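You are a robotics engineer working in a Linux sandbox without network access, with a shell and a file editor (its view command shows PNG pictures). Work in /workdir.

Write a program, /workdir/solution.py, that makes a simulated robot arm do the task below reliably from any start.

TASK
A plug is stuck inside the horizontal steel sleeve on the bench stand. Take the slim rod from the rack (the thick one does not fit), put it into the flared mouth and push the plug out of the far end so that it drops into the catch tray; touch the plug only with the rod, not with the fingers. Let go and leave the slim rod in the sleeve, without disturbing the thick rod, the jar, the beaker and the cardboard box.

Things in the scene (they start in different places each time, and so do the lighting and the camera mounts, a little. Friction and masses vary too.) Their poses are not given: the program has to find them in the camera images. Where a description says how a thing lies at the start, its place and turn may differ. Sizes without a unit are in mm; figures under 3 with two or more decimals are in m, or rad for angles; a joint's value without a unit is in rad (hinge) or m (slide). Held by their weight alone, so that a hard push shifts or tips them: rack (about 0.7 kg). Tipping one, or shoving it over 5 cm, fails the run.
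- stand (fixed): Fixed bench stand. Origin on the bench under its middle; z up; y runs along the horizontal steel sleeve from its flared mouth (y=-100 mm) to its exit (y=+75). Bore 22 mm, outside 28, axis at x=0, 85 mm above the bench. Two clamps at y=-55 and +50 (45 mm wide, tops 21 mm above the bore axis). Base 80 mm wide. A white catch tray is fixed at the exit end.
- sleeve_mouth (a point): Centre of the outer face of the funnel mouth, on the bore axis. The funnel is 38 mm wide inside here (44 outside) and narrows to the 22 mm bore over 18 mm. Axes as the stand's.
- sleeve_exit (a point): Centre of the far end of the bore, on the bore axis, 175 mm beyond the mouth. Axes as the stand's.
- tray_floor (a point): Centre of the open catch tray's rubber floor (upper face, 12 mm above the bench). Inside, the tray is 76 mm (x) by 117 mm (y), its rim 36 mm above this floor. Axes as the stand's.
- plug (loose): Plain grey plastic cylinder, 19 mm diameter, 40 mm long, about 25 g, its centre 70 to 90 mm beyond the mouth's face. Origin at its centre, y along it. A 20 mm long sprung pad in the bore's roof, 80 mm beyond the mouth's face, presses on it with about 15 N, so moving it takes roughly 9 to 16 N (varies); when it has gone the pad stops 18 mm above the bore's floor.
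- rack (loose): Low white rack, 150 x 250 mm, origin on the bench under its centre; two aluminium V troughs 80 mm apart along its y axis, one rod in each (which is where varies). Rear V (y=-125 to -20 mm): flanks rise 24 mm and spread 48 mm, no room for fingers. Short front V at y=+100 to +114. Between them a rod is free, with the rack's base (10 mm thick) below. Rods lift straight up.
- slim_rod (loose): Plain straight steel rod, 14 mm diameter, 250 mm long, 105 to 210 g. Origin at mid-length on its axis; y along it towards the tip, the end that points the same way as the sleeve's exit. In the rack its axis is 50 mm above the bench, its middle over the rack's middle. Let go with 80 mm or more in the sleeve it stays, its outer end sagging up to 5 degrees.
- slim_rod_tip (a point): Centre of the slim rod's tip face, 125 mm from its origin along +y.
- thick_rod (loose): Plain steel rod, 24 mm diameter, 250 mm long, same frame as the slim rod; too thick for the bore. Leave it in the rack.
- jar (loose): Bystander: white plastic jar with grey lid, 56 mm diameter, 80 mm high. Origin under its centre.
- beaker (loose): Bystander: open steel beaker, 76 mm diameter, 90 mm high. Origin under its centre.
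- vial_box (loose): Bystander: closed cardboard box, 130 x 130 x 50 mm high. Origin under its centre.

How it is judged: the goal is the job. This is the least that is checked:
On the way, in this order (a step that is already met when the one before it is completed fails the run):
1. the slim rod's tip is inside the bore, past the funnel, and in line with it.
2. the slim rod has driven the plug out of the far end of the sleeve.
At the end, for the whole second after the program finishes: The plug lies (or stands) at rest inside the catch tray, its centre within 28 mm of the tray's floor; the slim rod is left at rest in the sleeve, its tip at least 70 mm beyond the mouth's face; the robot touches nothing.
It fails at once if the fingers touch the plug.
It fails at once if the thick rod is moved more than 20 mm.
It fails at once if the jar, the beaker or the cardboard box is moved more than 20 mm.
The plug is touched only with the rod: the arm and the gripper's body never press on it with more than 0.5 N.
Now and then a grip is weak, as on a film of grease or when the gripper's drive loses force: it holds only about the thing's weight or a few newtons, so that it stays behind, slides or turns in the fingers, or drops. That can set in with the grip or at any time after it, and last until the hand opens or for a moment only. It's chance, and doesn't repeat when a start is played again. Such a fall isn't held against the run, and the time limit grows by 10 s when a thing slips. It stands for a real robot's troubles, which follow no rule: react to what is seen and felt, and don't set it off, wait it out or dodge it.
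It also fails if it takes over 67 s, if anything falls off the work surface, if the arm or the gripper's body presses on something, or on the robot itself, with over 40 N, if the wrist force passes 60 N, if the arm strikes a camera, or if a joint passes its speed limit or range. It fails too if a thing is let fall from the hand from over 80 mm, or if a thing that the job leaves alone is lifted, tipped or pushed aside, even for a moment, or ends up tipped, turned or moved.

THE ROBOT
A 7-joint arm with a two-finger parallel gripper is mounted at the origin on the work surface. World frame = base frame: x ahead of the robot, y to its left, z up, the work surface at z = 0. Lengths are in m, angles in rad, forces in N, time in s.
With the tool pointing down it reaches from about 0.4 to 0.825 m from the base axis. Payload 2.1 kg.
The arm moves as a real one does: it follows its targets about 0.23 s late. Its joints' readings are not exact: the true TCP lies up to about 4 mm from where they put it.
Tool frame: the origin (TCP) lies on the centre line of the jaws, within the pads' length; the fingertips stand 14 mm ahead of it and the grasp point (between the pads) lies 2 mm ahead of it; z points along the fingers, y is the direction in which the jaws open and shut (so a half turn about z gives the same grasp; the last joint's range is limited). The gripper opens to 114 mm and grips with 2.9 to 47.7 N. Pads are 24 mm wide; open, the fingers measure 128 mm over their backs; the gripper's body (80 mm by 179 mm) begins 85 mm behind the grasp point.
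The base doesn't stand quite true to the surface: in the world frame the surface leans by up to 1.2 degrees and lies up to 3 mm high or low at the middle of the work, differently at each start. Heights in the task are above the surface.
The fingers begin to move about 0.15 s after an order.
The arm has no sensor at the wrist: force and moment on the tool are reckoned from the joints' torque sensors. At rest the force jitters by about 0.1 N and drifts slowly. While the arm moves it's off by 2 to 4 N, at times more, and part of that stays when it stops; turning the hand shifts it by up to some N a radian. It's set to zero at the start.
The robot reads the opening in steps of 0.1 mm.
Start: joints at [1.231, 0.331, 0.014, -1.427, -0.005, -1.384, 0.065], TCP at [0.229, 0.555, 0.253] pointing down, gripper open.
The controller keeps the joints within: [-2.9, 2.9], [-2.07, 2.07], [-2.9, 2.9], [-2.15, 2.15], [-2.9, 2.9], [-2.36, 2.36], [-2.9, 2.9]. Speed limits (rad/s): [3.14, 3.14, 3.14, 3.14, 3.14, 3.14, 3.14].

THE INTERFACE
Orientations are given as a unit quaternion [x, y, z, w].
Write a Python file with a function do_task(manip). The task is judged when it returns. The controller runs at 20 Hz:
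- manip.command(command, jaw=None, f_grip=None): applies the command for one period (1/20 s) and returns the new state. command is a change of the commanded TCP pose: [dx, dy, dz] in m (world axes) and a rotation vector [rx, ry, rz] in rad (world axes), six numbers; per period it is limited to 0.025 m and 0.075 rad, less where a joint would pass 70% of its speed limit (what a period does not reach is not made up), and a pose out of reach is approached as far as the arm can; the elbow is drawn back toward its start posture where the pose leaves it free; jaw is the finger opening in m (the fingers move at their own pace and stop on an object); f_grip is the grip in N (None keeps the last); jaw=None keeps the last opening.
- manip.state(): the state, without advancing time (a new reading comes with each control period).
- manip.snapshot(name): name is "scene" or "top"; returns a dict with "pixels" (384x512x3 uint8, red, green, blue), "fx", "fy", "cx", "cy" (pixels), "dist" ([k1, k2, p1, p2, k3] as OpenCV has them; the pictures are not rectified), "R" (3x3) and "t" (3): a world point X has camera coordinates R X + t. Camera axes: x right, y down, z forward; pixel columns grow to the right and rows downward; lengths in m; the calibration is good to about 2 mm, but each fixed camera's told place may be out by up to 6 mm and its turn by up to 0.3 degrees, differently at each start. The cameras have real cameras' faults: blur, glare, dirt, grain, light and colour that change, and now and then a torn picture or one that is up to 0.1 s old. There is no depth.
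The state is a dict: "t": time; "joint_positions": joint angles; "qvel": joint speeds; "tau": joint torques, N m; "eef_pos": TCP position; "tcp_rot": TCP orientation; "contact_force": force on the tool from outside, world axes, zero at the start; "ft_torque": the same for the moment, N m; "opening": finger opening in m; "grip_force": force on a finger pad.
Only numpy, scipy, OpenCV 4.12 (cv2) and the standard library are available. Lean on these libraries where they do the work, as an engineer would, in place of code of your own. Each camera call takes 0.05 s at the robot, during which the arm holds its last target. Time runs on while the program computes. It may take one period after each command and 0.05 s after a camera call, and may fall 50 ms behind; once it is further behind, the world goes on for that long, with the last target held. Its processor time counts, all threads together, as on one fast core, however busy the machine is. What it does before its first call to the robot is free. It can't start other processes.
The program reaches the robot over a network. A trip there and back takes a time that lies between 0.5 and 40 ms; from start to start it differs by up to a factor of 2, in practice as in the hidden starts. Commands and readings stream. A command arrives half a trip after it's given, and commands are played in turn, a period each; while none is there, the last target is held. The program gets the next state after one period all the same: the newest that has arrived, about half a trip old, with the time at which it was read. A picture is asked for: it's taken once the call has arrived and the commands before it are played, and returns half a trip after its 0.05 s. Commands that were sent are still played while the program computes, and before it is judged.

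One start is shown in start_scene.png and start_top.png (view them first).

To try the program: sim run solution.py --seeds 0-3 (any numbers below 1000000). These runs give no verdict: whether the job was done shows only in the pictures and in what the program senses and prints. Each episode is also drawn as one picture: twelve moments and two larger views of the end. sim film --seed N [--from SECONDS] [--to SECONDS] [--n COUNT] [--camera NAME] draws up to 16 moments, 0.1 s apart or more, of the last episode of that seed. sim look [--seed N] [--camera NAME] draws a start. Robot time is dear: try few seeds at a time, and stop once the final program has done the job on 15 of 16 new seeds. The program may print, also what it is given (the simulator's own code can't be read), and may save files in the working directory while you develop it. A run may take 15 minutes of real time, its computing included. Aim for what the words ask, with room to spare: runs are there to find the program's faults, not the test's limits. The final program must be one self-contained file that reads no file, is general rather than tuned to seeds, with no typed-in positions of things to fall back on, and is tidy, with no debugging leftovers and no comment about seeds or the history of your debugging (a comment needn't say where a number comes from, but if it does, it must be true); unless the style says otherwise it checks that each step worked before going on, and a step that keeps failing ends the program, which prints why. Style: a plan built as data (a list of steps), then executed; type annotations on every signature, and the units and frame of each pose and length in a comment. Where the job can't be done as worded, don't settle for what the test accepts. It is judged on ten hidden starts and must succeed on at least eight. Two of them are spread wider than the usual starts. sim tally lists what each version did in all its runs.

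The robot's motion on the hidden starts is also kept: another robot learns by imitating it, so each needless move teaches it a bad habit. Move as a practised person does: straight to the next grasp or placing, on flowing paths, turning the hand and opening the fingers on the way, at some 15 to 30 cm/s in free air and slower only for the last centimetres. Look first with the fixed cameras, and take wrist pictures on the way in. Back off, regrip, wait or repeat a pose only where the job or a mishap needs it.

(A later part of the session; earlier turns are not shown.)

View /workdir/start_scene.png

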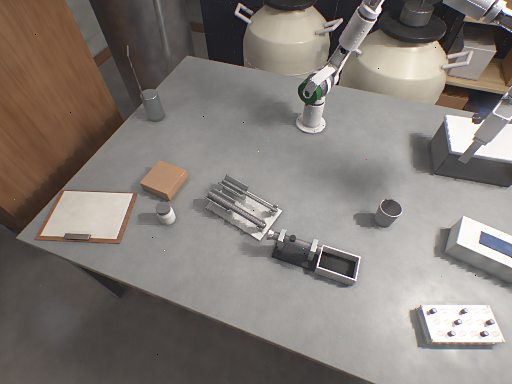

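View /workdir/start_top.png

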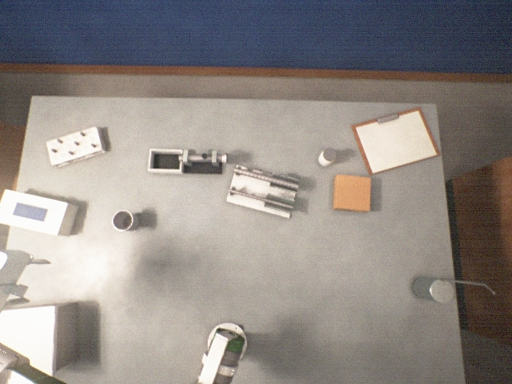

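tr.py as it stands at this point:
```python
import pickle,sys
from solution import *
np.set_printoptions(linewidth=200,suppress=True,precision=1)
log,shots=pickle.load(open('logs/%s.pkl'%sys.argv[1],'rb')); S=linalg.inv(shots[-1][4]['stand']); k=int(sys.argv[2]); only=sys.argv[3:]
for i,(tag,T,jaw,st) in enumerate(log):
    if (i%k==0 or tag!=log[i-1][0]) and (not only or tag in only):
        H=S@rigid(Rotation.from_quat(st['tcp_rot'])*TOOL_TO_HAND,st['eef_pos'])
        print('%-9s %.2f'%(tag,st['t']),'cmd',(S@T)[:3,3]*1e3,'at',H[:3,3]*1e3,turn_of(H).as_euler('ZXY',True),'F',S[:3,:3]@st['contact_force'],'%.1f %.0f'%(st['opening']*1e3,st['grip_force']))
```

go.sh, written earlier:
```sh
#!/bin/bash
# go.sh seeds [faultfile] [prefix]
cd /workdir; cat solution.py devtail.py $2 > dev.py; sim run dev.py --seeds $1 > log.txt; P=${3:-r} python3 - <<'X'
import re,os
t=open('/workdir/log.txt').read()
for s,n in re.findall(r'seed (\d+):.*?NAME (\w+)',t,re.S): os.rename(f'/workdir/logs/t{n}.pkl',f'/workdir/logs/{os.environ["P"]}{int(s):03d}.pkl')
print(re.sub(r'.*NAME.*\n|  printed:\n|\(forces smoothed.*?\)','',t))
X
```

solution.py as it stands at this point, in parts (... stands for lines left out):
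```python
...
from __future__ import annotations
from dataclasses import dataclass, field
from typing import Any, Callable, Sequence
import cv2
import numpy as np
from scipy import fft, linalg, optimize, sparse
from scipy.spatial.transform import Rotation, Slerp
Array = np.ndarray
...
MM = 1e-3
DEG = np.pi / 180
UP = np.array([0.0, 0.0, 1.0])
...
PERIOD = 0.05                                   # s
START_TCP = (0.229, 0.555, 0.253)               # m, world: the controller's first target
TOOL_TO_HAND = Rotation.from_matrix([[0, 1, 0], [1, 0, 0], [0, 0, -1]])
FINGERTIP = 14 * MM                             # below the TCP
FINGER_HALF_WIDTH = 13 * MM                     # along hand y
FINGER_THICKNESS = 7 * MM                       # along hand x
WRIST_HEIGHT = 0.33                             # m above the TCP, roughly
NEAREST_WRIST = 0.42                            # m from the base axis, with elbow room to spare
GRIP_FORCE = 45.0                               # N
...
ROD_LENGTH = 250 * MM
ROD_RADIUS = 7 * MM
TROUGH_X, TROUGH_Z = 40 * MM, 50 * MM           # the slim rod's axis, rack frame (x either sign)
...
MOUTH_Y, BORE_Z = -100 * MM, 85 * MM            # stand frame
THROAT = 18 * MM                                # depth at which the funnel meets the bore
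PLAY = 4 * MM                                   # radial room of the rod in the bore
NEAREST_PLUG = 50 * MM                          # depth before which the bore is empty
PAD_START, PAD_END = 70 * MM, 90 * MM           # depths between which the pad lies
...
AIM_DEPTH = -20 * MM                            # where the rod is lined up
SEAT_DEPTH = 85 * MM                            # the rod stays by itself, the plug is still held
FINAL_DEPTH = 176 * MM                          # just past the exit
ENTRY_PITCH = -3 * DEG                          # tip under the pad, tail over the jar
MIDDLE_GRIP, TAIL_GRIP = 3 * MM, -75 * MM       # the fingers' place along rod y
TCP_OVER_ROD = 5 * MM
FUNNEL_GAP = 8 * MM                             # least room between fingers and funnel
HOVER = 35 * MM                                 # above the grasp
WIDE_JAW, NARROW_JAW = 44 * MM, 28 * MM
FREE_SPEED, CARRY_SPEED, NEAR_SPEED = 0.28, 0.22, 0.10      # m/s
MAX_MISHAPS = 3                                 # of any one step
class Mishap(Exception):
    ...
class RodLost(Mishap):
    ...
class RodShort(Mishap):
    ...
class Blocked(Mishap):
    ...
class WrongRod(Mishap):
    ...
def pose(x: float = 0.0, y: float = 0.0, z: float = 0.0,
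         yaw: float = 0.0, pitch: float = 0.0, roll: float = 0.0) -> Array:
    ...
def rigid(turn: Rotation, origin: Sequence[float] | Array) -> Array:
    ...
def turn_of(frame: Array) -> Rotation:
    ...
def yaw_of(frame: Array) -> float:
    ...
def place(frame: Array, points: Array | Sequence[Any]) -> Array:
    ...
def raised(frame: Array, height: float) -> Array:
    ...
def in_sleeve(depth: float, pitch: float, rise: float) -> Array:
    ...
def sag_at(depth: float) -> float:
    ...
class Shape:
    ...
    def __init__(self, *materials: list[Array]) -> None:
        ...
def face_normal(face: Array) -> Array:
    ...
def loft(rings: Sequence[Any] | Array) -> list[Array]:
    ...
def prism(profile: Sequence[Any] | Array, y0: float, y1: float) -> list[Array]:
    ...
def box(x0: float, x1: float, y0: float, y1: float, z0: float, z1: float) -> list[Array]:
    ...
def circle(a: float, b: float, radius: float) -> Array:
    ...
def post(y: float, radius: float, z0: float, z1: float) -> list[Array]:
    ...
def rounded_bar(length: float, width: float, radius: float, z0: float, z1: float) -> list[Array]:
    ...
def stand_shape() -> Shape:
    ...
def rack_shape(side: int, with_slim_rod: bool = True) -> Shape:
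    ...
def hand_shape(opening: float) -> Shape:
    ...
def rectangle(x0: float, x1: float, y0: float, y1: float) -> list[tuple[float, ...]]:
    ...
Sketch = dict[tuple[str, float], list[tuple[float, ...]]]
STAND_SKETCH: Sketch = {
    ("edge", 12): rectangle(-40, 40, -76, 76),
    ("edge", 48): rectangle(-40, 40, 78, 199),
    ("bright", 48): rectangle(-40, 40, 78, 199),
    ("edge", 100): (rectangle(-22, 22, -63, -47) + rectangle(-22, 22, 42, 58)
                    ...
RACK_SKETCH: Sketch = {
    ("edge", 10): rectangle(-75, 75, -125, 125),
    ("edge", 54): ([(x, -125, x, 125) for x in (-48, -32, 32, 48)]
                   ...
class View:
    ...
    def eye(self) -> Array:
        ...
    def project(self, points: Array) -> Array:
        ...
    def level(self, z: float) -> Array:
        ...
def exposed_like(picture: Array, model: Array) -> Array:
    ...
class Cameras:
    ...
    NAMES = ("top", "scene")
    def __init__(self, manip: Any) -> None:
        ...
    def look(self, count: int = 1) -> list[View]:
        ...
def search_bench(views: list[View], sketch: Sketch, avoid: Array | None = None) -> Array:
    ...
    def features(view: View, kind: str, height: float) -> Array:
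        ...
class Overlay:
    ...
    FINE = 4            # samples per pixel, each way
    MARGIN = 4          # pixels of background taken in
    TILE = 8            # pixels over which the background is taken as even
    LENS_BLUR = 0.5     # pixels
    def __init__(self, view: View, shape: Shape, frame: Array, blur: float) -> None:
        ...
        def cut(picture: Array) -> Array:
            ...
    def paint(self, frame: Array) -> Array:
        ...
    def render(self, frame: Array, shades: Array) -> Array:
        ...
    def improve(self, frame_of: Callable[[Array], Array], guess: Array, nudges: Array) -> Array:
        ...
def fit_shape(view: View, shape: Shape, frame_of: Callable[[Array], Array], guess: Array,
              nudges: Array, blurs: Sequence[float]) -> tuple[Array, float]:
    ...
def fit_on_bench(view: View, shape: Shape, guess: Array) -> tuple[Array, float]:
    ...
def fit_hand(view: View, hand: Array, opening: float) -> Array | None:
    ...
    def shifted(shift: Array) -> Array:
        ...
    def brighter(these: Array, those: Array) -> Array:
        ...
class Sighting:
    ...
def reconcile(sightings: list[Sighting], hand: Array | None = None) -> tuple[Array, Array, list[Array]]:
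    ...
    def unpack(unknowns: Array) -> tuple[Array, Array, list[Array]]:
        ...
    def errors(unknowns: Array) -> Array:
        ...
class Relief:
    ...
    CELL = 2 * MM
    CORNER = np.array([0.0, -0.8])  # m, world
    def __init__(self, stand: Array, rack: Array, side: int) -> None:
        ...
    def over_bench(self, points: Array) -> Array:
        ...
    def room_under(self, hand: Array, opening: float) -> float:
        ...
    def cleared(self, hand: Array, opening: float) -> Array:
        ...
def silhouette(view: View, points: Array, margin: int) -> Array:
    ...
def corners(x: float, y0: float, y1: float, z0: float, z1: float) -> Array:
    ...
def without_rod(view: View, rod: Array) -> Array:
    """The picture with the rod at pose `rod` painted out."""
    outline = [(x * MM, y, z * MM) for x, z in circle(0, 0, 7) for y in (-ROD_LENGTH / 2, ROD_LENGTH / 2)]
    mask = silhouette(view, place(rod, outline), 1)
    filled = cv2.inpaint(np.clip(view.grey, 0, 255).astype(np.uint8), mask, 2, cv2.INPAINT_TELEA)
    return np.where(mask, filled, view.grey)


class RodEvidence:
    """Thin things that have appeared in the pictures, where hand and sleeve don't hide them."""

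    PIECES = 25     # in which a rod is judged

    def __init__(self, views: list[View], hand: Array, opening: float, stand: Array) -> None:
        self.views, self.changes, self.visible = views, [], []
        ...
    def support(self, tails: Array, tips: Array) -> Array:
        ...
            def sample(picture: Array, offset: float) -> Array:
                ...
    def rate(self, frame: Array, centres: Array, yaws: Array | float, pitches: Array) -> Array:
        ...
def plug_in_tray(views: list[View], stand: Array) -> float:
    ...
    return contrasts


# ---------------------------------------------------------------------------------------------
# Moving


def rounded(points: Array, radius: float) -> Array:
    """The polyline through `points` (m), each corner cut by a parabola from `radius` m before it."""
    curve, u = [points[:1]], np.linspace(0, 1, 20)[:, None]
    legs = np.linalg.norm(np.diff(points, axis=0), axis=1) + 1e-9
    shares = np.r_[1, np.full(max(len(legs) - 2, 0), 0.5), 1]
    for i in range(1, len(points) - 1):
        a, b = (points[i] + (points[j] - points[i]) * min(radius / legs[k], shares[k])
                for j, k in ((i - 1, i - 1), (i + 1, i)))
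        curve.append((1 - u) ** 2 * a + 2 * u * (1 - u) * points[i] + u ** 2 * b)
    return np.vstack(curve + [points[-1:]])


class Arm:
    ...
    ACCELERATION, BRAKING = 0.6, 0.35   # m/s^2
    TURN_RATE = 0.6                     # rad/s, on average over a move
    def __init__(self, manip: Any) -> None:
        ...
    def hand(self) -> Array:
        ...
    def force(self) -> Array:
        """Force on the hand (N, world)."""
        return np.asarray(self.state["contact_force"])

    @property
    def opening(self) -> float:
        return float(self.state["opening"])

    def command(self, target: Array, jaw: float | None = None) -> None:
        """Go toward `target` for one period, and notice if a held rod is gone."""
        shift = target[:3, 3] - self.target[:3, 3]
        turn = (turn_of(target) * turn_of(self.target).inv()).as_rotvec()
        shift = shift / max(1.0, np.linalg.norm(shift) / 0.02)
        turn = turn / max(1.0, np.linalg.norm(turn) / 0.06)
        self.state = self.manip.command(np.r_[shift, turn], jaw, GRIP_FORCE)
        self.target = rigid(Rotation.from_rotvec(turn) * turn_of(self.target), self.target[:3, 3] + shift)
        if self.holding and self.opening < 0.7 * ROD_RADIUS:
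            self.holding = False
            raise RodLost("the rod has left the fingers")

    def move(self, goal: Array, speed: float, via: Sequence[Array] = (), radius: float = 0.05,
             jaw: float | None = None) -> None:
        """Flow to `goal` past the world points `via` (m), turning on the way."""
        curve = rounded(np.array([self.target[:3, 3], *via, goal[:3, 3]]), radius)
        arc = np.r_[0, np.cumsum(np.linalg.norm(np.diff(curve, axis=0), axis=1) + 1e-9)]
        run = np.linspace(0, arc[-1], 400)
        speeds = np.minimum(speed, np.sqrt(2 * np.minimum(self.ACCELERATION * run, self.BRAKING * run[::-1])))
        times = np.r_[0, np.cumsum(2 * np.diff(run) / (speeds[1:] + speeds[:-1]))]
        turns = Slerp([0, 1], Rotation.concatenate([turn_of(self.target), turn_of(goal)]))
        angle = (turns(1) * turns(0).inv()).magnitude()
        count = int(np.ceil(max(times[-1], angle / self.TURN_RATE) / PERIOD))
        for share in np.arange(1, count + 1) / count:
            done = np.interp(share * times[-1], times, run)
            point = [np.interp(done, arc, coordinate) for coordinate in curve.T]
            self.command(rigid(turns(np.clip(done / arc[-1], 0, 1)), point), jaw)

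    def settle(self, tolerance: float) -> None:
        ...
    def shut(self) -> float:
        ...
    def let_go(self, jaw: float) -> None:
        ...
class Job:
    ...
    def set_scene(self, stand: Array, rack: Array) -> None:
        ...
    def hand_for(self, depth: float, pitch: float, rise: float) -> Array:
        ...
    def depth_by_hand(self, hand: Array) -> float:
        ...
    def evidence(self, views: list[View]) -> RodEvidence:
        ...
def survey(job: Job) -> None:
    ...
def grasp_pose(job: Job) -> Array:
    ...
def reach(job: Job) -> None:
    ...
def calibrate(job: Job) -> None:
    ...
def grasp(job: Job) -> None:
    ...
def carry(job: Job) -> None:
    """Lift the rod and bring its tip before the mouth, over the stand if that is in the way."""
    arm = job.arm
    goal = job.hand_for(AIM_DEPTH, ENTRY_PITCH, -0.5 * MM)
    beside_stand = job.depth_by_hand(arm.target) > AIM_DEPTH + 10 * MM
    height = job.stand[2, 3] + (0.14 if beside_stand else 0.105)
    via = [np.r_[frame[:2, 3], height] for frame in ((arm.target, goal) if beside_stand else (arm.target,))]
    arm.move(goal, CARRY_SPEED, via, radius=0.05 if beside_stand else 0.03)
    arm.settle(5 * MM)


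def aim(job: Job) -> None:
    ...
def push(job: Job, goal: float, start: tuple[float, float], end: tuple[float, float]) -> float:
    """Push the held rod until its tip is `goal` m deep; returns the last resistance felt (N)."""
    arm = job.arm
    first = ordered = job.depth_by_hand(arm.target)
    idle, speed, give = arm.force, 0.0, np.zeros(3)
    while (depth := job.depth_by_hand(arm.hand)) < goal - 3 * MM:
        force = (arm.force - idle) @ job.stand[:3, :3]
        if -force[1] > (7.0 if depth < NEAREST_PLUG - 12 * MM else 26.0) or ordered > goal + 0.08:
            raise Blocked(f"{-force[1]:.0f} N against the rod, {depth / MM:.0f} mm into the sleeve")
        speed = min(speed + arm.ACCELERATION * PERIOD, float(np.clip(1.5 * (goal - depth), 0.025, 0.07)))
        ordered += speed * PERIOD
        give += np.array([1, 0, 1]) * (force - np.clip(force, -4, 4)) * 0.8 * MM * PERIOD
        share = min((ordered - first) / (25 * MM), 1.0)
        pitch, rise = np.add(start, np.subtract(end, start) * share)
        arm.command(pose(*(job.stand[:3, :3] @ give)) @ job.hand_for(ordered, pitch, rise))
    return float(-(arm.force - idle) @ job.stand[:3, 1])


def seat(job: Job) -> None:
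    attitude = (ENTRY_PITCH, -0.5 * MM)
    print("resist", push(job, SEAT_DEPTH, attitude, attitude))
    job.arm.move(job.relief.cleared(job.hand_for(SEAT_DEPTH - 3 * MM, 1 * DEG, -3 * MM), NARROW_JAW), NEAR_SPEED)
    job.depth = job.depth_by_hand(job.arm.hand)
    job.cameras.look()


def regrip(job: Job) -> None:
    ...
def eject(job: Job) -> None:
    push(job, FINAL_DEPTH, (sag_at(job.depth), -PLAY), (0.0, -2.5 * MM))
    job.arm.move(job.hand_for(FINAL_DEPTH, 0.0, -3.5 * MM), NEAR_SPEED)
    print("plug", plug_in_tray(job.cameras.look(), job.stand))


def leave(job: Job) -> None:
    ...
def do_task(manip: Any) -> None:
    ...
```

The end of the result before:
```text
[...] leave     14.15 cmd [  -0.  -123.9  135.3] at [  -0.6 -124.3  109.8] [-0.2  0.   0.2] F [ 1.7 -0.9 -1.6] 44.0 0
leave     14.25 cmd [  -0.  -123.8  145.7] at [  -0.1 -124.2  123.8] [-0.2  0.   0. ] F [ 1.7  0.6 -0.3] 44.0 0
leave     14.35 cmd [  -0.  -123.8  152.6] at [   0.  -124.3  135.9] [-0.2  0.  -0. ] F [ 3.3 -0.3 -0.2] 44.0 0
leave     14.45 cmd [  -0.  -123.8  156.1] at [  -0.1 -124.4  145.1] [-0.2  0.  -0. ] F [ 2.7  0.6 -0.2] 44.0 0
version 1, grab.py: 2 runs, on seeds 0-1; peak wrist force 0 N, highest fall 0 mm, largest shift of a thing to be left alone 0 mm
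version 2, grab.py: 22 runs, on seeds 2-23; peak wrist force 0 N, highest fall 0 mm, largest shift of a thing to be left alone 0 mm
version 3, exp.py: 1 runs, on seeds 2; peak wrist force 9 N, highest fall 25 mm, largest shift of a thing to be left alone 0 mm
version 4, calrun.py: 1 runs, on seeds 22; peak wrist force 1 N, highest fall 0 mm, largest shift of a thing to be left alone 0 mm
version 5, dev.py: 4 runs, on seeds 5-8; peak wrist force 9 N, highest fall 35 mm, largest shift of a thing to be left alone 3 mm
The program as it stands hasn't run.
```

```bash
cd /workdir; export OMP_NUM_THREADS=1 OPENBLAS_NUM_THREADS=1; cat > rp.py <<'E'
import pickle,sys,itertools,time
from solution import *
np.set_printoptions(linewidth=220,suppress=True,precision=1)
class Fake:
    def __init__(s,items): s.it=list(items); s.st=items[-1][3]
    def state(s): return s.st
    def snapshot(s,n): return s.it.pop(0)[2]
def looks(name):
    """yields tag, views, arm, info"""
    log,shots=pickle.load(open('logs/%s.pkl'%name,'rb')); back=None
    groups=[list(g) for _,g in itertools.groupby(shots,key=lambda s:(s[0],sum(l[3]['t']<s[3]['t']-.01 for l in log)))]
    info=[g for g in groups if g[0][0] not in('survey','calibrate')][0][0]
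    for g in groups:
        m=Fake(g); c=Cameras(m); c.corrections=g[0][5]
        if back is None:
            c.corrections=info[5]; V=c.look(len(g)//2); j=info[4]
            back=[without_rod(v,j['rack']@pose(j['side']*TROUGH_X,0,TROUGH_Z)) for v in V]; continue
        c.backdrops=back
        yield g[0][0],c.look(len(g)//2),Arm(m),g[0][4]
def evimg(ev,centre,lines=(),k=3,w=75,h=45):
    o=[]
    for v,ch,vis in zip(ev.views,ev.changes,ev.visible):
        u,t=v.project(centre).astype(int); sl=np.s_[t-h:t+h,u-w:u+w]
        a=np.dstack([v.grey[sl]]*3); b=np.dstack([128+ch[sl]*50]*3); b[...,2]+=40*(1-vis[sl])
        for im in(a,b):
            im=cv2.resize(im.clip(0,255).astype(np.uint8),None,fx=k,fy=k,interpolation=cv2.INTER_CUBIC)
            for T,col in lines:
                for p in ((v.project(place(T,[(0,y,0) for y in(-.125,-.06,0,.06,.125)]))-[u-w,t-h]+.5)*k-.5).round().astype(int): cv2.circle(im,p,2,col,-1)
            o.append(im)
    return np.hstack(o)
E
cat > t3.py <<'E'
from rp import *
ims=[]
for name in sys.argv[1:]:
    for tag,V,arm,j in looks(name):
        if tag in('aim','seat'):
            ev=RodEvidence(V,arm.hand,arm.opening,j['stand']); rod=arm.hand@linalg.inv(j['hold'])
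            ims.append(evimg(ev,rod[:3,3],[(rod,(0,255,0))]))
            ys=np.arange(-24,25,3)*MM
            s=ev.support(place(rod,np.c_[0*ys,ys-.125,0*ys]),place(rod,np.c_[0*ys,ys+.125,0*ys]))
            print(name,tag,'\n',s)
cv2.imwrite('z.png',np.vstack(ims))
E
python3 t3.py r005 r006 r007 r008
```

View /workdir/z.png

```text
r005 aim 
 [[ 5.8  6.2  6.1  6.2  6.6  6.4  5.7  6.5  6.5  6.5  6.4  5.9  6.   5.9  5.5  5.5  5.4]
 [ 8.8  9.6 10.8 10.5 10.5 11.9 12.1 12.2 12.2 12.2 12.3 11.8 10.6 10.7 10.6  9.9  9.9]]
r005 seat 
 [[-0.6 -2.  -0.5  0.2 -1.4 -0.7  0.4 -0.4 -1.1  0.4  0.6 -0.6  0.   0.3 -1.1 -0.7 -0.2]
 [ 5.2  4.7  4.5  5.4  5.2  4.4  5.4  5.5  5.4  5.2  5.   4.7  4.4  4.4  3.9  3.8  3.7]]
r006 aim 
 [[ 9.6  9.   8.2  8.9  8.4  7.4  8.8  8.6  8.2  8.5  7.7  7.3  7.1  7.4  6.2  6.   6.9]
 [ 7.5  8.2  8.6  8.7  9.5  9.9  9.9 10.  10.   9.9  9.4  8.9  9.1  8.7  8.3  8.4  7.9]]
r006 seat 
 [[3.5 3.7 4.3 4.2 3.9 4.6 4.7 4.5 4.9 5.1 5.1 4.8 4.5 4.4 4.2 4.  3.8]
 [3.8 3.4 4.2 3.9 3.6 4.1 5.  4.8 4.5 4.4 3.9 3.7 3.7 3.3 3.1 2.9 2.8]]
r007 aim 
 [[ 8.   7.6  7.8  7.9  8.   7.6  7.6  7.3  7.1  6.9  6.7  6.7  6.4  6.3  6.3  5.9  5.9]
 [ 7.6  7.3  8.3  9.2  8.9  9.2 10.3 10.4 10.8 10.6 10.1 10.   9.5  9.   8.9  8.7  8.6]]
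r007 seat 
 [[4.  3.9 3.8 3.9 3.8 3.2 3.5 3.4 2.9 3.  3.  2.9 2.6 2.5 2.4 2.4 2.3]
 [6.2 6.4 6.2 5.6 5.8 5.7 5.4 5.1 5.1 4.8 4.6 4.4 4.3 4.1 3.9 3.8 3.6]]
r008 aim 
 [[ 6.6  6.9  6.6  6.6  6.6  6.1  5.9  5.8  5.3  4.9  4.9  4.7  4.2  4.1  3.9  3.5  3.5]
 [ 8.6  9.   8.8  8.9  9.7 10.1  9.9  9.9 10.1 10.1 10.2  9.1  8.9  9.   8.5  8.1  8.5]]
r008 seat 
 [[4.3 4.5 4.7 4.5 4.2 4.6 4.6 4.  4.5 4.5 4.7 4.3 4.4 4.5 3.9 4.  3.9]
 [4.  3.8 4.7 4.9 4.7 4.9 5.3 5.1 5.  4.8 4.5 4.3 4.  3.7 3.5 3.5 3.3]]
```

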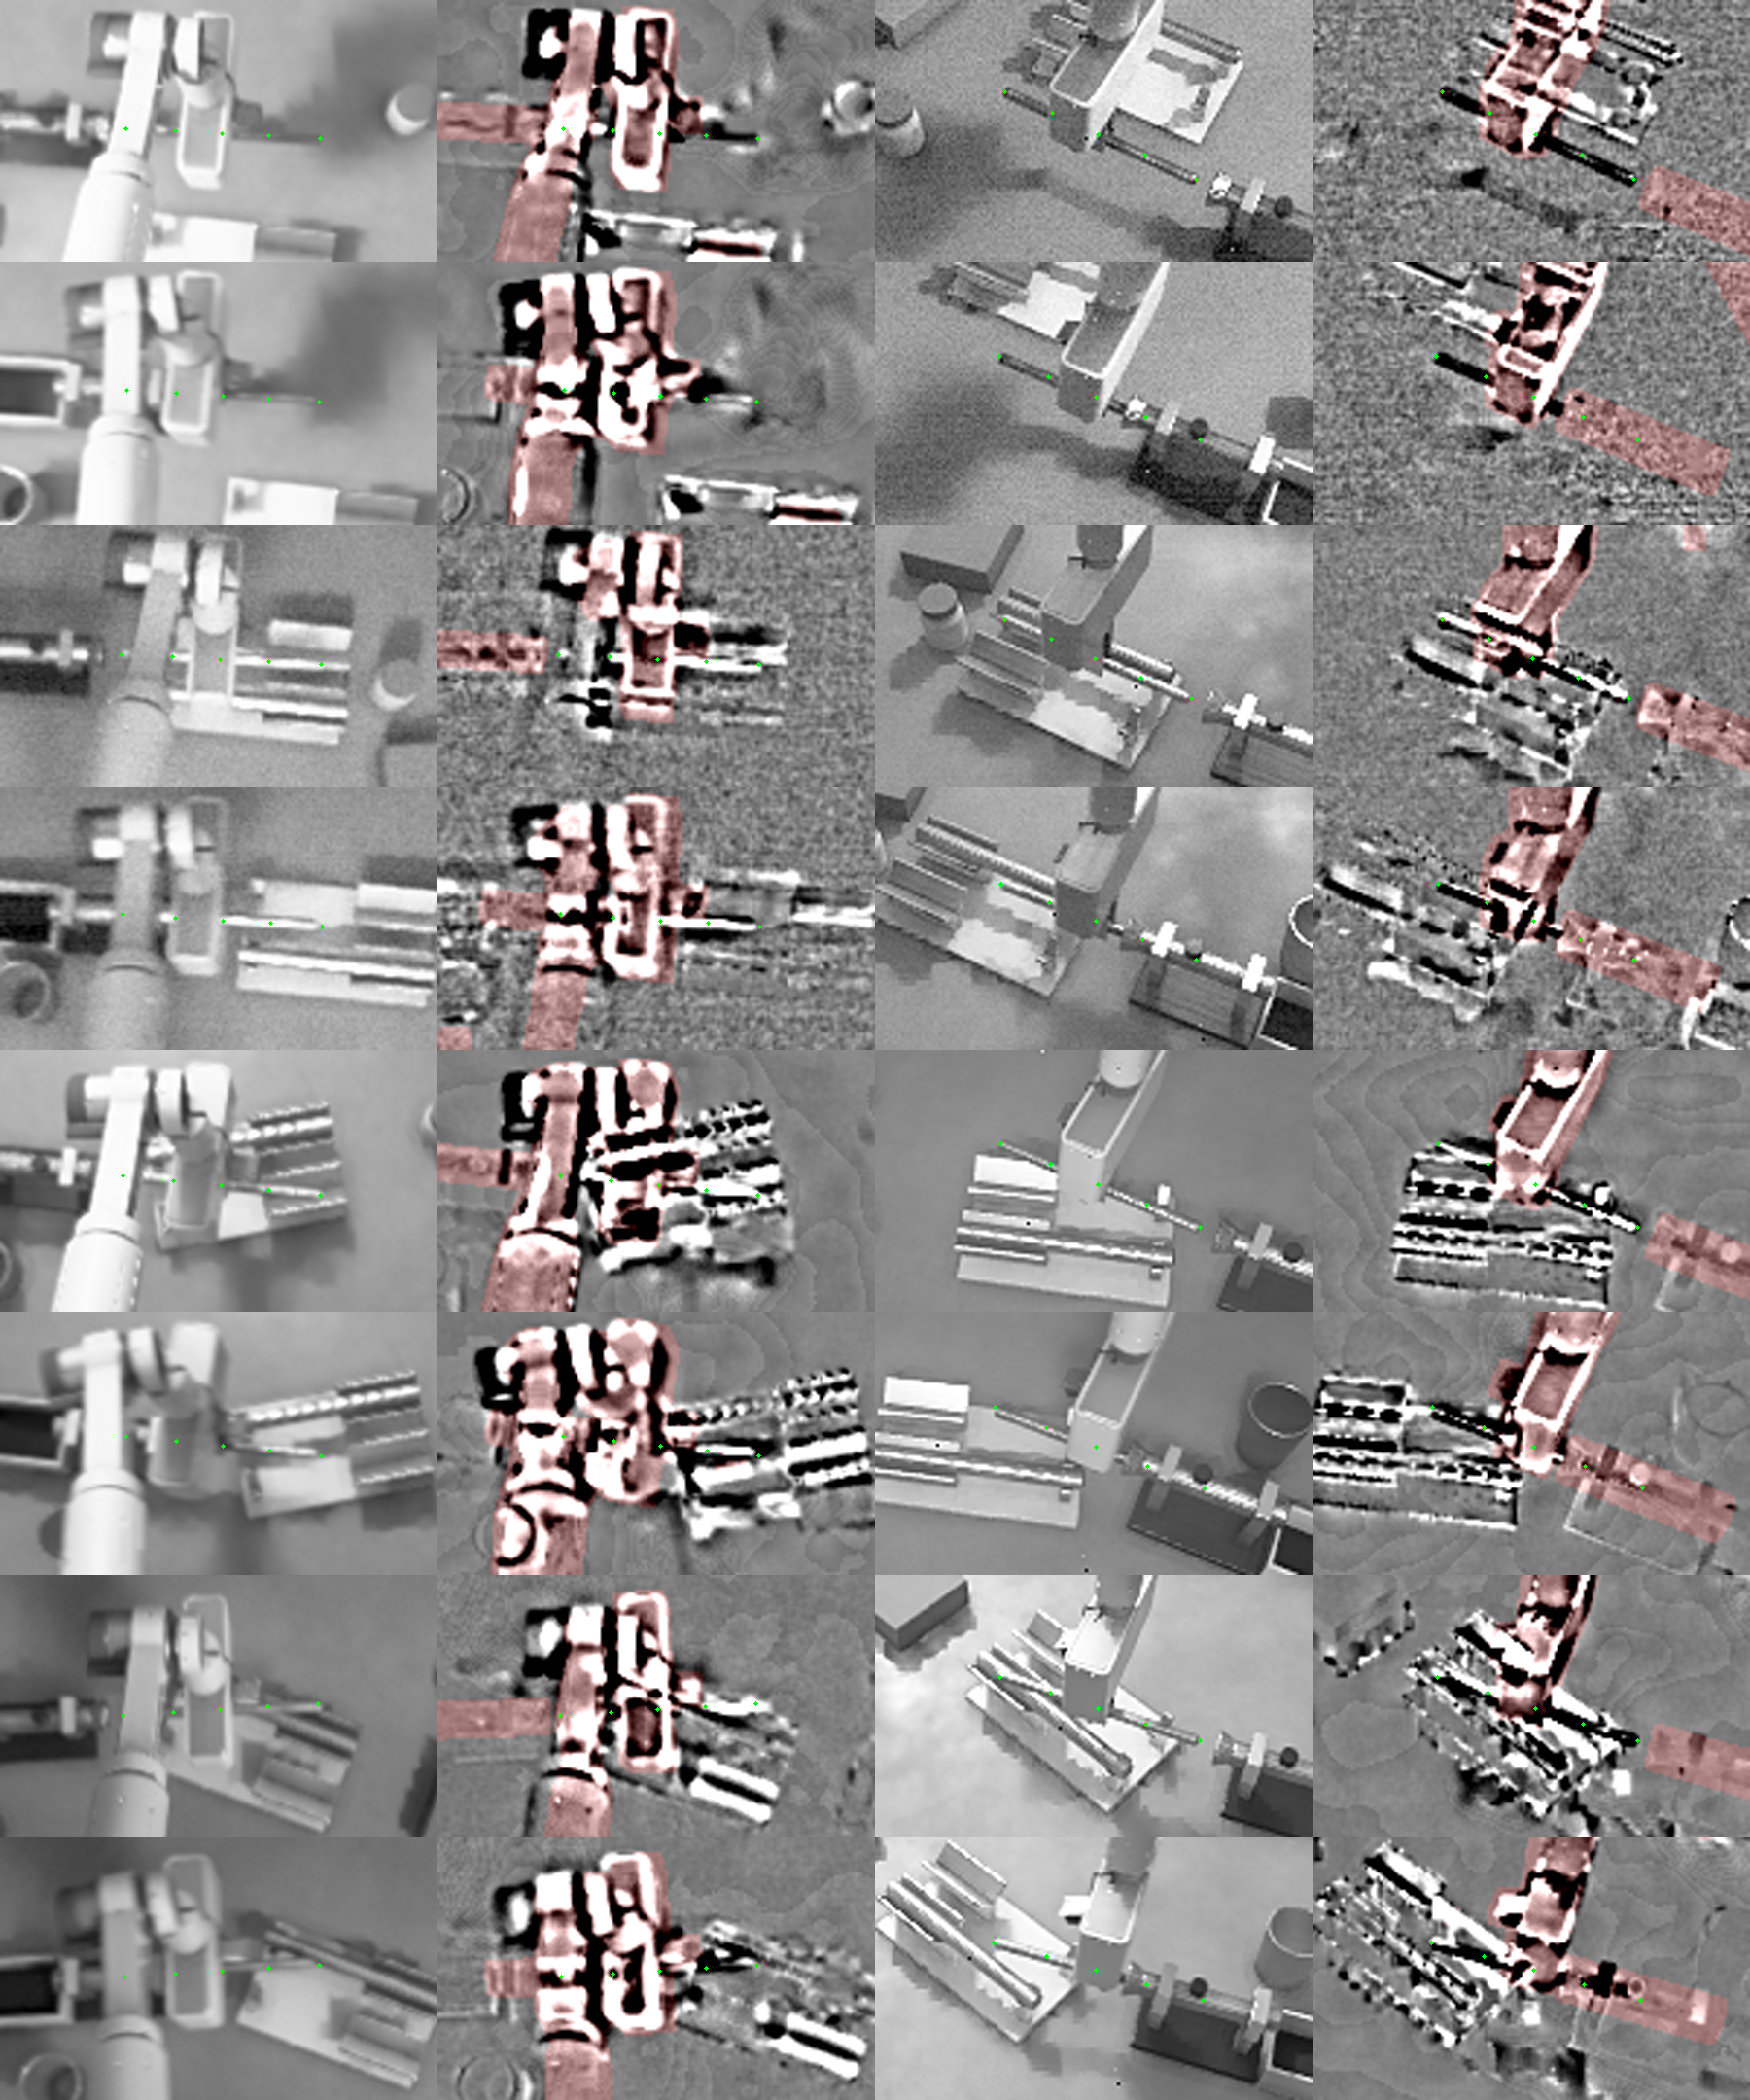

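```bash
cd /workdir; export OMP_NUM_THREADS=1 OPENBLAS_NUM_THREADS=1; python3 - <<'E'
s=open('solution.py').read()
a=s.index('class RodEvidence:'); b=s.index('    def rate(')
s=s[:a]+'''class RodEvidence:
    """Rates guesses at the slim rod's pose.

    Where the rod is, a thin streak differs from the start picture, and looks the same all along.
    """

    PIECES = 50     # in which a rod is judged

    def __init__(self, views: list[View], hand: Array, opening: float, stand: Array) -> None:
        self.views, self.layers = views, []
        hiding = [place(hand, corners(90, -24, 24, 100, 182)), place(hand, corners(15, -57, 0, 90, 106)),
                  place(hand, corners(opening / MM / 2 + 7, -13, 13, -14, 100)),
                  place(hand, corners(24, -24, 24, 182, 330)), place(stand, corners(16, -100, 75, 69, 101))]
        for view in views:
            grey, backdrop = (cv2.GaussianBlur(picture, (0, 0), 0.7) for picture in (view.grey, view.backdrop))
            ratio = np.clip(128 + 80 * np.log((np.abs(grey) + 5) / (np.abs(backdrop) + 5)), 0, 255)
            broad = (cv2.medianBlur(ratio.astype(np.uint8), 13).astype(np.float32) - 127.5) / 80
            thin = grey - backdrop * np.exp(broad)
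            hidden = cv2.dilate((broad > 0.2).astype(np.uint8), np.ones((5, 5), np.uint8))    # the arm
            for points in hiding:
                hidden |= silhouette(view, points, 1)
            self.layers.append(np.dstack([grey, thin, 1 - hidden]) / np.float32([*[HY['c'] + 3 * np.median(np.abs(thin))] * 2, 1]))

    def support(self, tails: Array, tips: Array) -> Array:
        """For rods (n x 3 ends; m, world): about the share seen less the share missed (cameras x n)."""
        along = (np.arange(self.PIECES, dtype=np.float32)[:, None] + 0.5) / self.PIECES
        totals = []
        for view, layers in zip(self.views, self.layers):
            a, b = (view.project(ends).astype(np.float32)[:, None] for ends in (tails, tips))
            axis = a + (b - a) * along
            across = (b - a)[..., ::-1] * np.float32((1, -1)) / np.linalg.norm(b - a, axis=2, keepdims=True)
            grey, thin, visible = np.moveaxis([cv2.remap(layers, axis + offset * across, None, cv2.INTER_LINEAR)
                                               for offset in (-3.6, -1.3, 0.0, 1.3, 3.6)], -1, 0)
            grey, visible = grey[1:4], visible[2]
            section = (grey * visible).sum(2, keepdims=True) / (visible.sum(1, keepdims=True) + 1e-3)
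            unlike = np.abs(grey - section).mean(0)
            changed, beside = np.abs(thin[1:4]).mean(0), np.abs(thin[::4]).mean(0)
            pieces = (changed - HY['u'] * unlike - HY['s'] * beside) / (changed + HY['u'] * unlike + 1) - HY['b']
            totals.append((visible * pieces).mean(1))
        return np.array(totals)

'''+s[b:]
s=s.replace("class RodEvidence:","HY=dict(c=5,u=.7,s=.4,b=.1)\nclass RodEvidence:")
# motion fixes
s=s.replace("""             jaw: float | None = None) -> None:
        \"\"\"Flow to `goal` past the world points `via` (m), turning on the way.\"\"\"""","""             jaw: float | None = None, straight: float = 0.0) -> None:
        \"\"\"Flow to `goal` past the world points `via` (m), turning after the first `straight` m.\"\"\"""")
s=s.replace("""        count = int(np.ceil(max(times[-1], angle / self.TURN_RATE) / PERIOD))
        for share in np.arange(1, count + 1) / count:
            done = np.interp(share * times[-1], times, run)
            point = [np.interp(done, arc, coordinate) for coordinate in curve.T]
            self.command(rigid(turns(np.clip(done / arc[-1], 0, 1)), point), jaw)
""","""        turn_from = np.interp(min(straight, 0.7 * arc[-1]), run, times) / times[-1]
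        count = int(np.ceil(max(times[-1], angle / self.TURN_RATE / (1 - turn_from)) / PERIOD))
        for share in np.arange(1, count + 1) / count:
            done = np.interp(share * times[-1], times, run)
            point = [np.interp(done, arc, coordinate) for coordinate in curve.T]
            self.command(rigid(turns(eased((share - turn_from) / (1 - turn_from))), point), jaw)
""").replace("def rounded(points",'''def eased(share: float) -> float:
    """Rises smoothly from 0 to 1 as `share` does."""
    return float(0.5 - 0.5 * np.cos(np.pi * np.clip(share, 0, 1)))


def rounded(points''')
s=s.replace("radius=0.05 if beside_stand else 0.03)","radius=0.05 if beside_stand else 0.025, straight=0.035)")
s=s.replace("< goal - 3 * MM:","< goal - 5 * MM:")
s=s.replace("""    job.arm.move(job.relief.cleared(job.hand_for(SEAT_DEPTH - 3 * MM, 1 * DEG, -3 * MM), NARROW_JAW), NEAR_SPEED)
    job.depth = job.depth_by_hand(job.arm.hand)
    job.cameras.look()
""","""    job.arm.command(job.hand_for(SEAT_DEPTH - 2 * MM, *attitude))
    job.arm.move(job.relief.cleared(job.hand_for(SEAT_DEPTH - 2 * MM, 1 * DEG, -3 * MM), NARROW_JAW), NEAR_SPEED)
    job.cameras.look()
    job.arm.command(job.arm.target)
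    job.depth = job.depth_by_hand(job.arm.hand)
""").replace("(0.0, -2.5 * MM))","(0.0, -2 * MM))").replace("0.0, -3.5 * MM), NEAR","0.0, -3 * MM), NEAR").replace("1.5 * (goal - depth)","2.0 * (goal - depth)")
open('solution.py','w').write(s)
E
./go.sh 9-14; python3 tr.py r010 2 grasp carry seat regrip eject; sim tally | tail -2
```

```text
seed 9: ran (16.72 s, 0.85 s of it while the program computed)
  peaks : {'wrist_N': 6.08, 'joint_speed': 0.49}
    resist 5.056137496824406
    plug [np.float32(65.52403), np.float32(25.02466)]
    plug [np.float32(68.907486), np.float32(22.08471)]
seed 10: ran (16.42 s, 0.89 s of it while the program computed)
  peaks : {'wrist_N': 6.59, 'joint_speed': 0.43}
    resist 6.210383980300274
    plug [np.float32(37.398373), np.float32(68.29246)]
    plug [np.float32(43.71175), np.float32(81.90669)]
seed 11: ran (16.85 s, 0.78 s of it while the program computed)
  peaks : {'wrist_N': 6.38, 'joint_speed': 0.33}
    resist 4.242590308061687
    plug [np.float32(52.569805), np.float32(54.604664)]
    plug [np.float32(58.03278), np.float32(54.704144)]
seed 12: ran (15.82 s, 0.9 s of it while the program computed)
  peaks : {'wrist_N': 6.15, 'joint_speed': 0.35}
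    resist 6.794786165732785
    plug [np.float32(48.247765), np.float32(37.066975)]
    plug [np.float32(43.974113), np.float32(33.785038)]
seed 13: ran (16.67 s, 0.65 s of it while the program computed)
  peaks : {'wrist_N': 7.13, 'joint_speed': 0.36}
    resist 7.029417650639945
    plug [np.float32(23.153622), np.float32(48.26787)]
    plug [np.float32(42.86045), np.float32(66.18646)]
seed 14: ran (16.87 s, 0.86 s of it while the program computed)
  peaks : {'wrist_N': 7.88, 'joint_speed': 0.29}
    resist 8.42983008530368
    plug [np.float32(35.842697), np.float32(58.755047)]
    plug [np.float32(43.313644), np.float32(63.497368)]
seed 9 drawn, picture: /workdir/pics/film_36_9.png
seed 10 drawn, picture: /workdir/pics/film_36_10.png
seed 11 drawn, picture: /workdir/pics/film_36_11.png
seed 12 drawn, picture: /workdir/pics/film_36_12.png
seed 13 drawn, picture: /workdir/pics/film_36_13.png
seed 14 drawn, picture: /workdir/pics/film_36_14.png
6 run

grasp     4.30 cmd [-204.7  -16.2   92.4] at [-205.4  -15.8   92.2] [0.4 0.  0. ] F [-0.4 -0.1 -0.4] 44.0 0
grasp     4.35 cmd [-204.6  -16.3   91.7] at [-205.3  -16.    92.1] [0.4 0.  0. ] F [-0.6 -0.1 -0.2] 44.0 0
grasp     4.45 cmd [-203.6  -16.7   86.7] at [-205.   -16.2   91.3] [0.4 0.  0. ] F [-0.8 -1.1 -0.2] 44.0 0
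grasp     4.55 cmd [-202.   -17.4   77.8] at [-204.1  -16.8   88.1] [ 0.4 -0.  -0. ] F [-1.1 -1.   0.3] 44.0 0
grasp     4.65 cmd [-200.9  -17.9   68.6] at [-203.1  -17.3   81.9] [ 0.3 -0.   0. ] F [-1.8 -0.6 -0.9] 44.0 0
grasp     4.75 cmd [-200.4  -18.1   61. ] at [-202.1  -17.8   74.1] [ 0.3 -0.   0. ] F [-1.5 -0.9 -0.5] 44.0 0
grasp     4.85 cmd [-200.3  -18.2   56.5] at [-201.5  -18.2   66.5] [ 0.3 -0.   0. ] F [-0.9 -1.4  0.2] 44.0 0
grasp     4.95 cmd [-200.3  -18.2   55. ] at [-201.2  -18.4   60.7] [ 0.3 -0.   0. ] F [-1.4  0.4 -0.6] 44.0 0
grasp     5.05 cmd [-200.3  -18.2   55. ] at [-201.   -18.5   57.2] [ 0.3 -0.   0. ] F [-0.6 -0.3 -0.4] 44.0 0
grasp     5.15 cmd [-200.3  -18.2   55. ] at [-200.8  -18.5   55.7] [ 0.3 -0.   0. ] F [-1.2 -0.9  0.2] 41.1 0
grasp     5.25 cmd [-200.3  -18.2   55. ] at [-200.7  -18.4   55.1] [ 0.3  0.  -0. ] F [-1.4 -0.8 -0.1] 29.3 0
grasp     5.35 cmd [-200.3  -18.2   55. ] at [-201.4  -18.4   54.8] [0.3 0.  0.1] F [-4.1 -0.2  1.1] 16.1 1
grasp     5.45 cmd [-200.3  -18.2   55. ] at [-201.7  -18.2   54.5] [0.4 0.  0.1] F [-2.3  0.3  3.3] 13.1 45
carry     5.50 cmd [-200.3  -18.2   55. ] at [-201.7  -18.2   54.5] [0.4 0.  0.1] F [-2.8  0.4  4.1] 13.1 45
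carry     5.55 cmd [-200.3  -18.2   55.9] at [-201.7  -18.2   54.5] [0.4 0.  0.1] F [-3.3  0.4  4.6] 13.1 45
carry     5.65 cmd [-200.3  -18.2   61.6] at [-201.7  -18.2   54.5] [ 0.4 -0.   0.1] F [-3.6  0.7  4.7] 13.1 45
carry     5.75 cmd [-200.3  -18.1   73.4] at [-201.9  -19.    56.1] [ 0.1 -0.1  0.1] F [-1.5 -1.2 -2.6] 13.1 45
carry     5.85 cmd [-200.3  -18.1   91.1] at [-203.6  -19.6   64.3] [-0.2 -0.2  0.4] F [-0.9 -0.8 -3.7] 13.1 45
carry     5.95 cmd [-198.1  -20.4  112.4] at [-201.9  -19.1   78.7] [-0.1 -0.1  0.3] F [ 0.3  0.1 -2.6] 13.1 45
carry     6.05 cmd [-190.   -29.4  130.2] at [-199.9  -20.    96.3] [ 0.  -0.   0.2] F [-1.   0.8 -2.6] 13.1 45
carry     6.15 cmd [-176.8  -44.   139. ] at [-194.4  -24.4  113.6] [ 0.1 -0.   0.2] F [-0.3 -0.2 -1.4] 13.1 45
carry     6.25 cmd [-162.3  -60.2  140.3] at [-184.7  -34.5  126.5] [ 0.1 -0.1  0.1] F [-1.6  0.7 -2.7] 13.1 45
carry     6.35 cmd [-147.8  -76.4  140.4] at [-172.   -48.3  135. ] [ 0.1 -0.1 -0.1] F [-0.7 -0.1 -1. ] 13.1 45
carry     6.45 cmd [-133.2  -92.7  140.4] at [-158.6  -63.7  138.5] [ 0.1 -0.3 -0.1] F [-0.9 -0.1 -1.8] 13.1 45
carry     6.55 cmd [-118.7 -108.9  140.4] at [-144.6  -80.   140. ] [-0.  -0.5 -0.1] F [-0.8 -0.8 -0.6] 13.1 45
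carry     6.65 cmd [-104.1 -125.1  140.5] at [-130.3  -97.2  140.7] [-0.2 -0.7 -0.1] F [-1.5 -1.5 -1.5] 13.1 45
carry     6.75 cmd [ -89.6 -141.4  140.5] at [-115.8 -113.5  141.1] [-0.2 -1.  -0.1] F [-1.4  0.4 -1.8] 13.1 45
carry     6.85 cmd [ -75.  -157.6  140.5] at [-101.4 -129.7  141.2] [-0.3 -1.2 -0.1] F [-1.2 -0.7 -2. ] 13.1 45
carry     6.95 cmd [ -60.5 -173.8  140.6] at [ -86.9 -145.6  141.3] [-0.3 -1.4 -0.1] F [-1.2 -0.6 -1.5] 13.1 45
carry     7.05 cmd [ -45.9 -190.1  140.6] at [ -72.4 -161.7  141.4] [-0.4 -1.6 -0.1] F [-1.7 -0.2 -2.3] 13.1 45
carry     7.15 cmd [ -31.4 -206.3  140.6] at [ -57.8 -178.   141.5] [-0.4 -1.8 -0.1] F [-0.5  0.3 -2.2] 13.1 45
carry     7.25 cmd [ -17.9 -221.4  137.6] at [ -43.3 -194.2  141.3] [-0.4 -2.1 -0.1] F [-1.1 -0.5 -0.8] 13.1 45
carry     7.35 cmd [  -7.9 -232.6  129.4] at [ -29.4 -209.9  139.5] [-0.5 -2.3 -0.2] F [-1.7 -0.6 -0.2] 13.1 45
carry     7.45 cmd [  -2.6 -238.5  118.4] at [ -17.7 -224.   134.2] [-0.5 -2.5 -0.2] F [-1.   1.3 -1. ] 13.1 45
carry     7.55 cmd [  -0.6 -240.8  108.5] at [  -8.6 -234.7  125.5] [-0.5 -2.7 -0.4] F [-1.6 -2.1 -1.5] 13.1 45
carry     7.65 cmd [  -0.1 -241.4  101.7] at [  -4.6 -238.3  115.7] [-0.4 -2.8 -0.2] F [-1.2 -0.6 -1.6] 13.1 45
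carry     7.75 cmd [  -0.  -241.5   98.5] at [  -2.4 -240.   107.9] [-0.2 -2.9 -0. ] F [ 0.5 -1.3 -1.8] 13.1 45
carry     7.85 cmd [   0.  -241.5   97.9] at [  -1.1 -240.5  103.6] [-0.1 -2.9  0.1] F [-1.  -0.6 -2.9] 13.1 45
seat      8.06 cmd [   0.  -241.5   97.9] at [   0.4 -239.8   99.4] [ 0.1 -3.  -0.1] F [-1.  -0.5 -1.5] 13.1 45
seat      8.16 cmd [  -0.  -237.    97.6] at [   0.  -239.3   98.2] [ 0.1 -3.   0. ] F [-0.9  0.1 -1.1] 13.1 45
seat      8.26 cmd [  -0.  -230.    97.3] at [  -0.5 -238.8   97. ] [-0.1 -3.   0.1] F [-0.7  0.1 -1. ] 13.1 45
seat      8.36 cmd [  -0.  -223.    96.9] at [  -1.1 -236.8   95.5] [-0.3 -3.   0.2] F [-0.3 -0.9 -0.5] 13.1 45
seat      8.46 cmd [  -0.  -216.    96.5] at [  -1.3 -230.6   94.3] [-0.3 -3.   0.2] F [-1.7 -0.1 -1.2] 13.1 45
seat      8.56 cmd [  -0.  -209.    96.2] at [  -0.9 -222.6   94.5] [-0.2 -3.   0.2] F [-1.2 -0.6 -1.4] 13.1 45
seat      8.66 cmd [  -0.  -202.    95.8] at [  -0.5 -213.9   94.9] [-0.1 -3.   0.1] F [-1.3 -1.2 -0.5] 13.1 45
seat      8.76 cmd [  -0.  -195.    95.4] at [  -0.3 -205.8   95. ] [ 0. -3.  0.] F [-1.7 -0.7 -1. ] 13.1 45
seat      8.86 cmd [   0.  -188.    95.1] at [  -0.4 -199.6   95. ] [-0. -3.  0.] F [-1.7 -1.2 -1.6] 13.1 45
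seat      8.96 cmd [  -0.  -181.    94.7] at [  -0.3 -193.    94.8] [-0.1 -3.   0. ] F [-1.3 -1.3 -1.1] 13.1 45
seat      9.06 cmd [   0.  -174.1   94.3] at [  -0.3 -186.3   94.5] [-0.1 -3.   0. ] F [ 0.6 -2.1 -1.5] 13.1 45
seat      9.16 cmd [  -0.  -167.1   94. ] at [  -0.4 -179.4   94.1] [-0.1 -3.  -0. ] F [-1.1 -2.  -2.2] 13.1 45
seat      9.26 cmd [   0.  -160.1   93.6] at [  -0.3 -172.5   93.8] [-0.1 -3.  -0. ] F [-1. -1. -3.] 13.1 45
seat      9.36 cmd [  -0.  -153.1   93.2] at [  -0.1 -168.8   93.9] [ 0.  -3.4 -0. ] F [ 0.1 -3.  -3.1] 13.1 45
seat      9.46 cmd [  -0.  -146.6   92.9] at [  -0.5 -168.6   94.2] [-0.2 -3.6 -0. ] F [-0.8 -4.4 -2.6] 13.1 45
seat      9.56 cmd [  -0.  -140.2   92.6] at [  -0.5 -165.9   94.3] [-0.6 -3.9 -0.1] F [-1.3 -7.5 -2.6] 13.1 45
seat      9.66 cmd [   0.  -134.1   92.2] at [  -0.5 -159.4   93.8] [-0.7 -3.8 -0.1] F [-1.2 -6.5 -1.5] 13.1 45
seat      9.76 cmd [   0.  -129.1   92. ] at [  -0.4 -153.1   93.4] [-0.7 -3.8 -0.1] F [-1.1 -6.9 -0.3] 13.1 45
seat      9.86 cmd [  -0.  -125.5   91.8] at [  -0.2 -147.5   93.2] [-0.6 -3.8 -0.1] F [-2.1 -7.  -0.6] 13.1 45
seat      9.96 cmd [  -0.  -122.8   91.6] at [  -0.1 -142.9   93. ] [-0.5 -3.8 -0.1] F [-0.7 -7.5 -0.1] 13.1 45
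seat      10.06 cmd [  -0.  -120.3   91.5] at [  -0.  -139.2   92.8] [-0.5 -3.8 -0.1] F [-1.9 -6.4 -0.4] 13.1 45
seat      10.16 cmd [   0.  -138.7   91.8] at [  -0.1 -137.    92.4] [-0.6 -3.6 -0.1] F [-1.4 -5.3 -2. ] 13.1 45
seat      10.26 cmd [  -0.  -139.    87.6] at [  -0.  -137.    91.4] [-0.4 -2.9 -0.1] F [ 0.1 -4.1 -2.2] 13.1 45
seat      10.46 cmd [  -0.  -139.1   86. ] at [   0.3 -137.2   86.7] [-0.1 -0.2 -0.1] F [-0.9 -2.1 -3.3] 13.1 45
regrip    10.51 cmd [  -0.  -139.1   86. ] at [   0.4 -137.2   86.1] [-0.   0.2 -0.1] F [-1.1 -2.5 -3.4] 13.1 45
regrip    10.56 cmd [  -0.  -139.1   86. ] at [   0.5 -137.2   85.7] [ 0.   0.5 -0.1] F [-1.2 -2.8 -3.7] 13.1 45
regrip    10.66 cmd [  -0.  -139.1   86. ] at [   0.4 -135.5   85.5] [ 0.3  1.2 -0.1] F [-1.1 -2.9  0.4] 16.0 0
regrip    10.76 cmd [  -0.  -139.1   86. ] at [  -1.4 -131.7   86. ] [0.2 1.4 0.2] F [-0.7 -0.8  0.8] 25.7 0
regrip    10.86 cmd [  -0.  -141.7   85.7] at [  -0.8 -133.4   86.1] [0.1 1.3 0.1] F [-0.8 -1.5  0.7] 27.8 0
regrip    10.96 cmd [  -0.  -149.7   84.6] at [  -0.8 -137.2   85.8] [0.1 1.3 0.1] F [-1.3 -0.7  1.5] 27.9 0
regrip    11.06 cmd [  -0.  -162.7   82.9] at [  -0.5 -144.1   85.2] [0.1 1.4 0. ] F [-2.   0.4 -1.2] 28.0 0
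regrip    11.16 cmd [  -0.  -176.8   81.1] at [  -0.2 -154.6   84.7] [ 0.   1.7 -0.1] F [-0.2  0.7 -0.6] 28.0 0
regrip    11.26 cmd [  -0.  -190.4   79.3] at [   0.1 -167.8   84.3] [-0.   2.1 -0.2] F [-1.9 -0.3  0.2] 28.0 0
regrip    11.36 cmd [  -0.  -201.3   77.9] at [  -0.3 -181.4   82.1] [-0.1  2.5 -0.1] F [-0.7 -0.4 -1.5] 28.0 0
regrip    11.46 cmd [  -0.  -209.    76.8] at [  -1.3 -193.7   79.2] [-0.1  3.   0. ] F [-0.3 -0.8  0. ] 28.0 0
regrip    11.56 cmd [  -0.  -213.7   76.2] at [  -2.3 -204.9   76.7] [-0.2  3.5  0.1] F [-0.6 -0.7 -0.7] 28.0 0
regrip    11.66 cmd [  -0.  -215.3   76. ] at [  -1.9 -211.    75.7] [-0.3  3.9  0.1] F [-1.1  0.8  0.2] 28.0 0
regrip    11.76 cmd [  -0.  -215.3   76. ] at [  -1.3 -213.8   75.4] [-0.2  4.1  0.1] F [-0.9 -0.1 -0.1] 28.0 0
regrip    11.86 cmd [  -0.  -215.3   76. ] at [  -0.1 -214.6   75.5] [-0.1  4.2 -0.1] F [-1.4 -0.5  0.8] 19.7 0
regrip    11.96 cmd [  -0.  -215.3   76. ] at [  -1.2 -214.8   75.5] [-0.4  4.3  0.2] F [-1.6 -0.7 -0.7] 13.1 45
eject     12.06 cmd [  -0.  -215.3   76. ] at [  -0.9 -214.9   75.4] [-0.3  4.3  0.1] F [-0.1 -0.2 -0.7] 13.1 45
eject     12.16 cmd [  -0.  -211.    78.5] at [  -0.8 -214.9   75.4] [-0.2  4.3  0.1] F [-0.2  0.2 -0.4] 13.1 45
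eject     12.26 cmd [  -0. -204.   82.] at [  -0.7 -214.7   75.6] [-0.2  3.6  0.2] F [-0.5 -2.2 -0.2] 13.1 45
eject     12.36 cmd [  -0.  -197.    85.2] at [   0.2 -212.4   77.9] [0.1 2.5 0.1] F [ 0.5 -6.  -0.5] 13.1 45
eject     12.46 cmd [   0.  -189.9   88. ] at [  -0.3 -211.9   82.2] [-0.2  1.2  0.1] F [-1.1 -7.8 -0.8] 13.1 45
eject     12.56 cmd [  -0.  -182.9   88. ] at [   0.1 -199.1   84.7] [-0.4  1.   0. ] F [-1.4 -2.2 -1.5] 13.1 45
eject     12.66 cmd [  -0.  -175.9   88. ] at [   1.5 -179.9   85.5] [ 0.4  1.  -0.1] F [-0.5  3.5 -1.8] 13.1 45
eject     12.76 cmd [  -0.  -168.9   88. ] at [   0.3 -176.1   86.4] [0.3 0.4 0. ] F [-0.1 -1.3 -0.1] 13.1 45
eject     12.86 cmd [  -0.  -161.9   88. ] at [  -0.4 -170.9   86.9] [0.2 0.2 0.1] F [-0.8 -1.9 -0.9] 13.1 45
eject     12.96 cmd [  -0.  -154.9   88. ] at [  -0.7 -165.6   87.3] [0.1 0.1 0.1] F [-0.6 -1.2 -1.1] 13.1 45
eject     13.06 cmd [  -0.  -147.9   88. ] at [  -0.7 -160.6   87.5] [-0.1  0.   0.1] F [-1.  -0.6 -2.4] 13.1 45
eject     13.16 cmd [   0.  -140.9   88. ] at [  -0.6 -154.    87.6] [-0.1 -0.   0. ] F [-0.3 -0.2 -1.3] 13.1 45
eject     13.26 cmd [   0.  -134.6   88. ] at [  -0.5 -146.8   87.6] [-0.1  0.   0. ] F [-0.3 -0.8 -2.2] 13.1 45
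eject     13.36 cmd [  -0.  -129.7   88. ] at [  -0.5 -140.1   87.5] [-0.1  0.   0. ] F [-0.3 -0.9 -3.1] 13.1 45
eject     13.46 cmd [  -0.  -126.1   88. ] at [  -0.6 -134.3   87.4] [-0.1  0.   0. ] F [-0.4 -0.4 -1.5] 13.1 45
eject     13.56 cmd [  -0.  -123.6   88. ] at [  -0.7 -129.7   87.4] [-0.  0.  0.] F [-1.  -0.3  0.2] 13.1 45
eject     13.66 cmd [  -0.  -121.1   88. ] at [  -0.8 -126.4   87.4] [-0.1  0.   0. ] F [-1.6 -1.2 -0.6] 13.1 45
eject     13.76 cmd [  -0.  -122.8   87.4] at [  -0.9 -123.8   87.3] [-0.1  0.   0. ] F [-1.3 -0.9 -0.5] 13.1 45
version 6, dev.py: 6 runs, on seeds 9-14; peak wrist force 8 N, highest fall 34 mm, largest shift of a thing to be left alone 2 mm
The program as it stands hasn't run.
```

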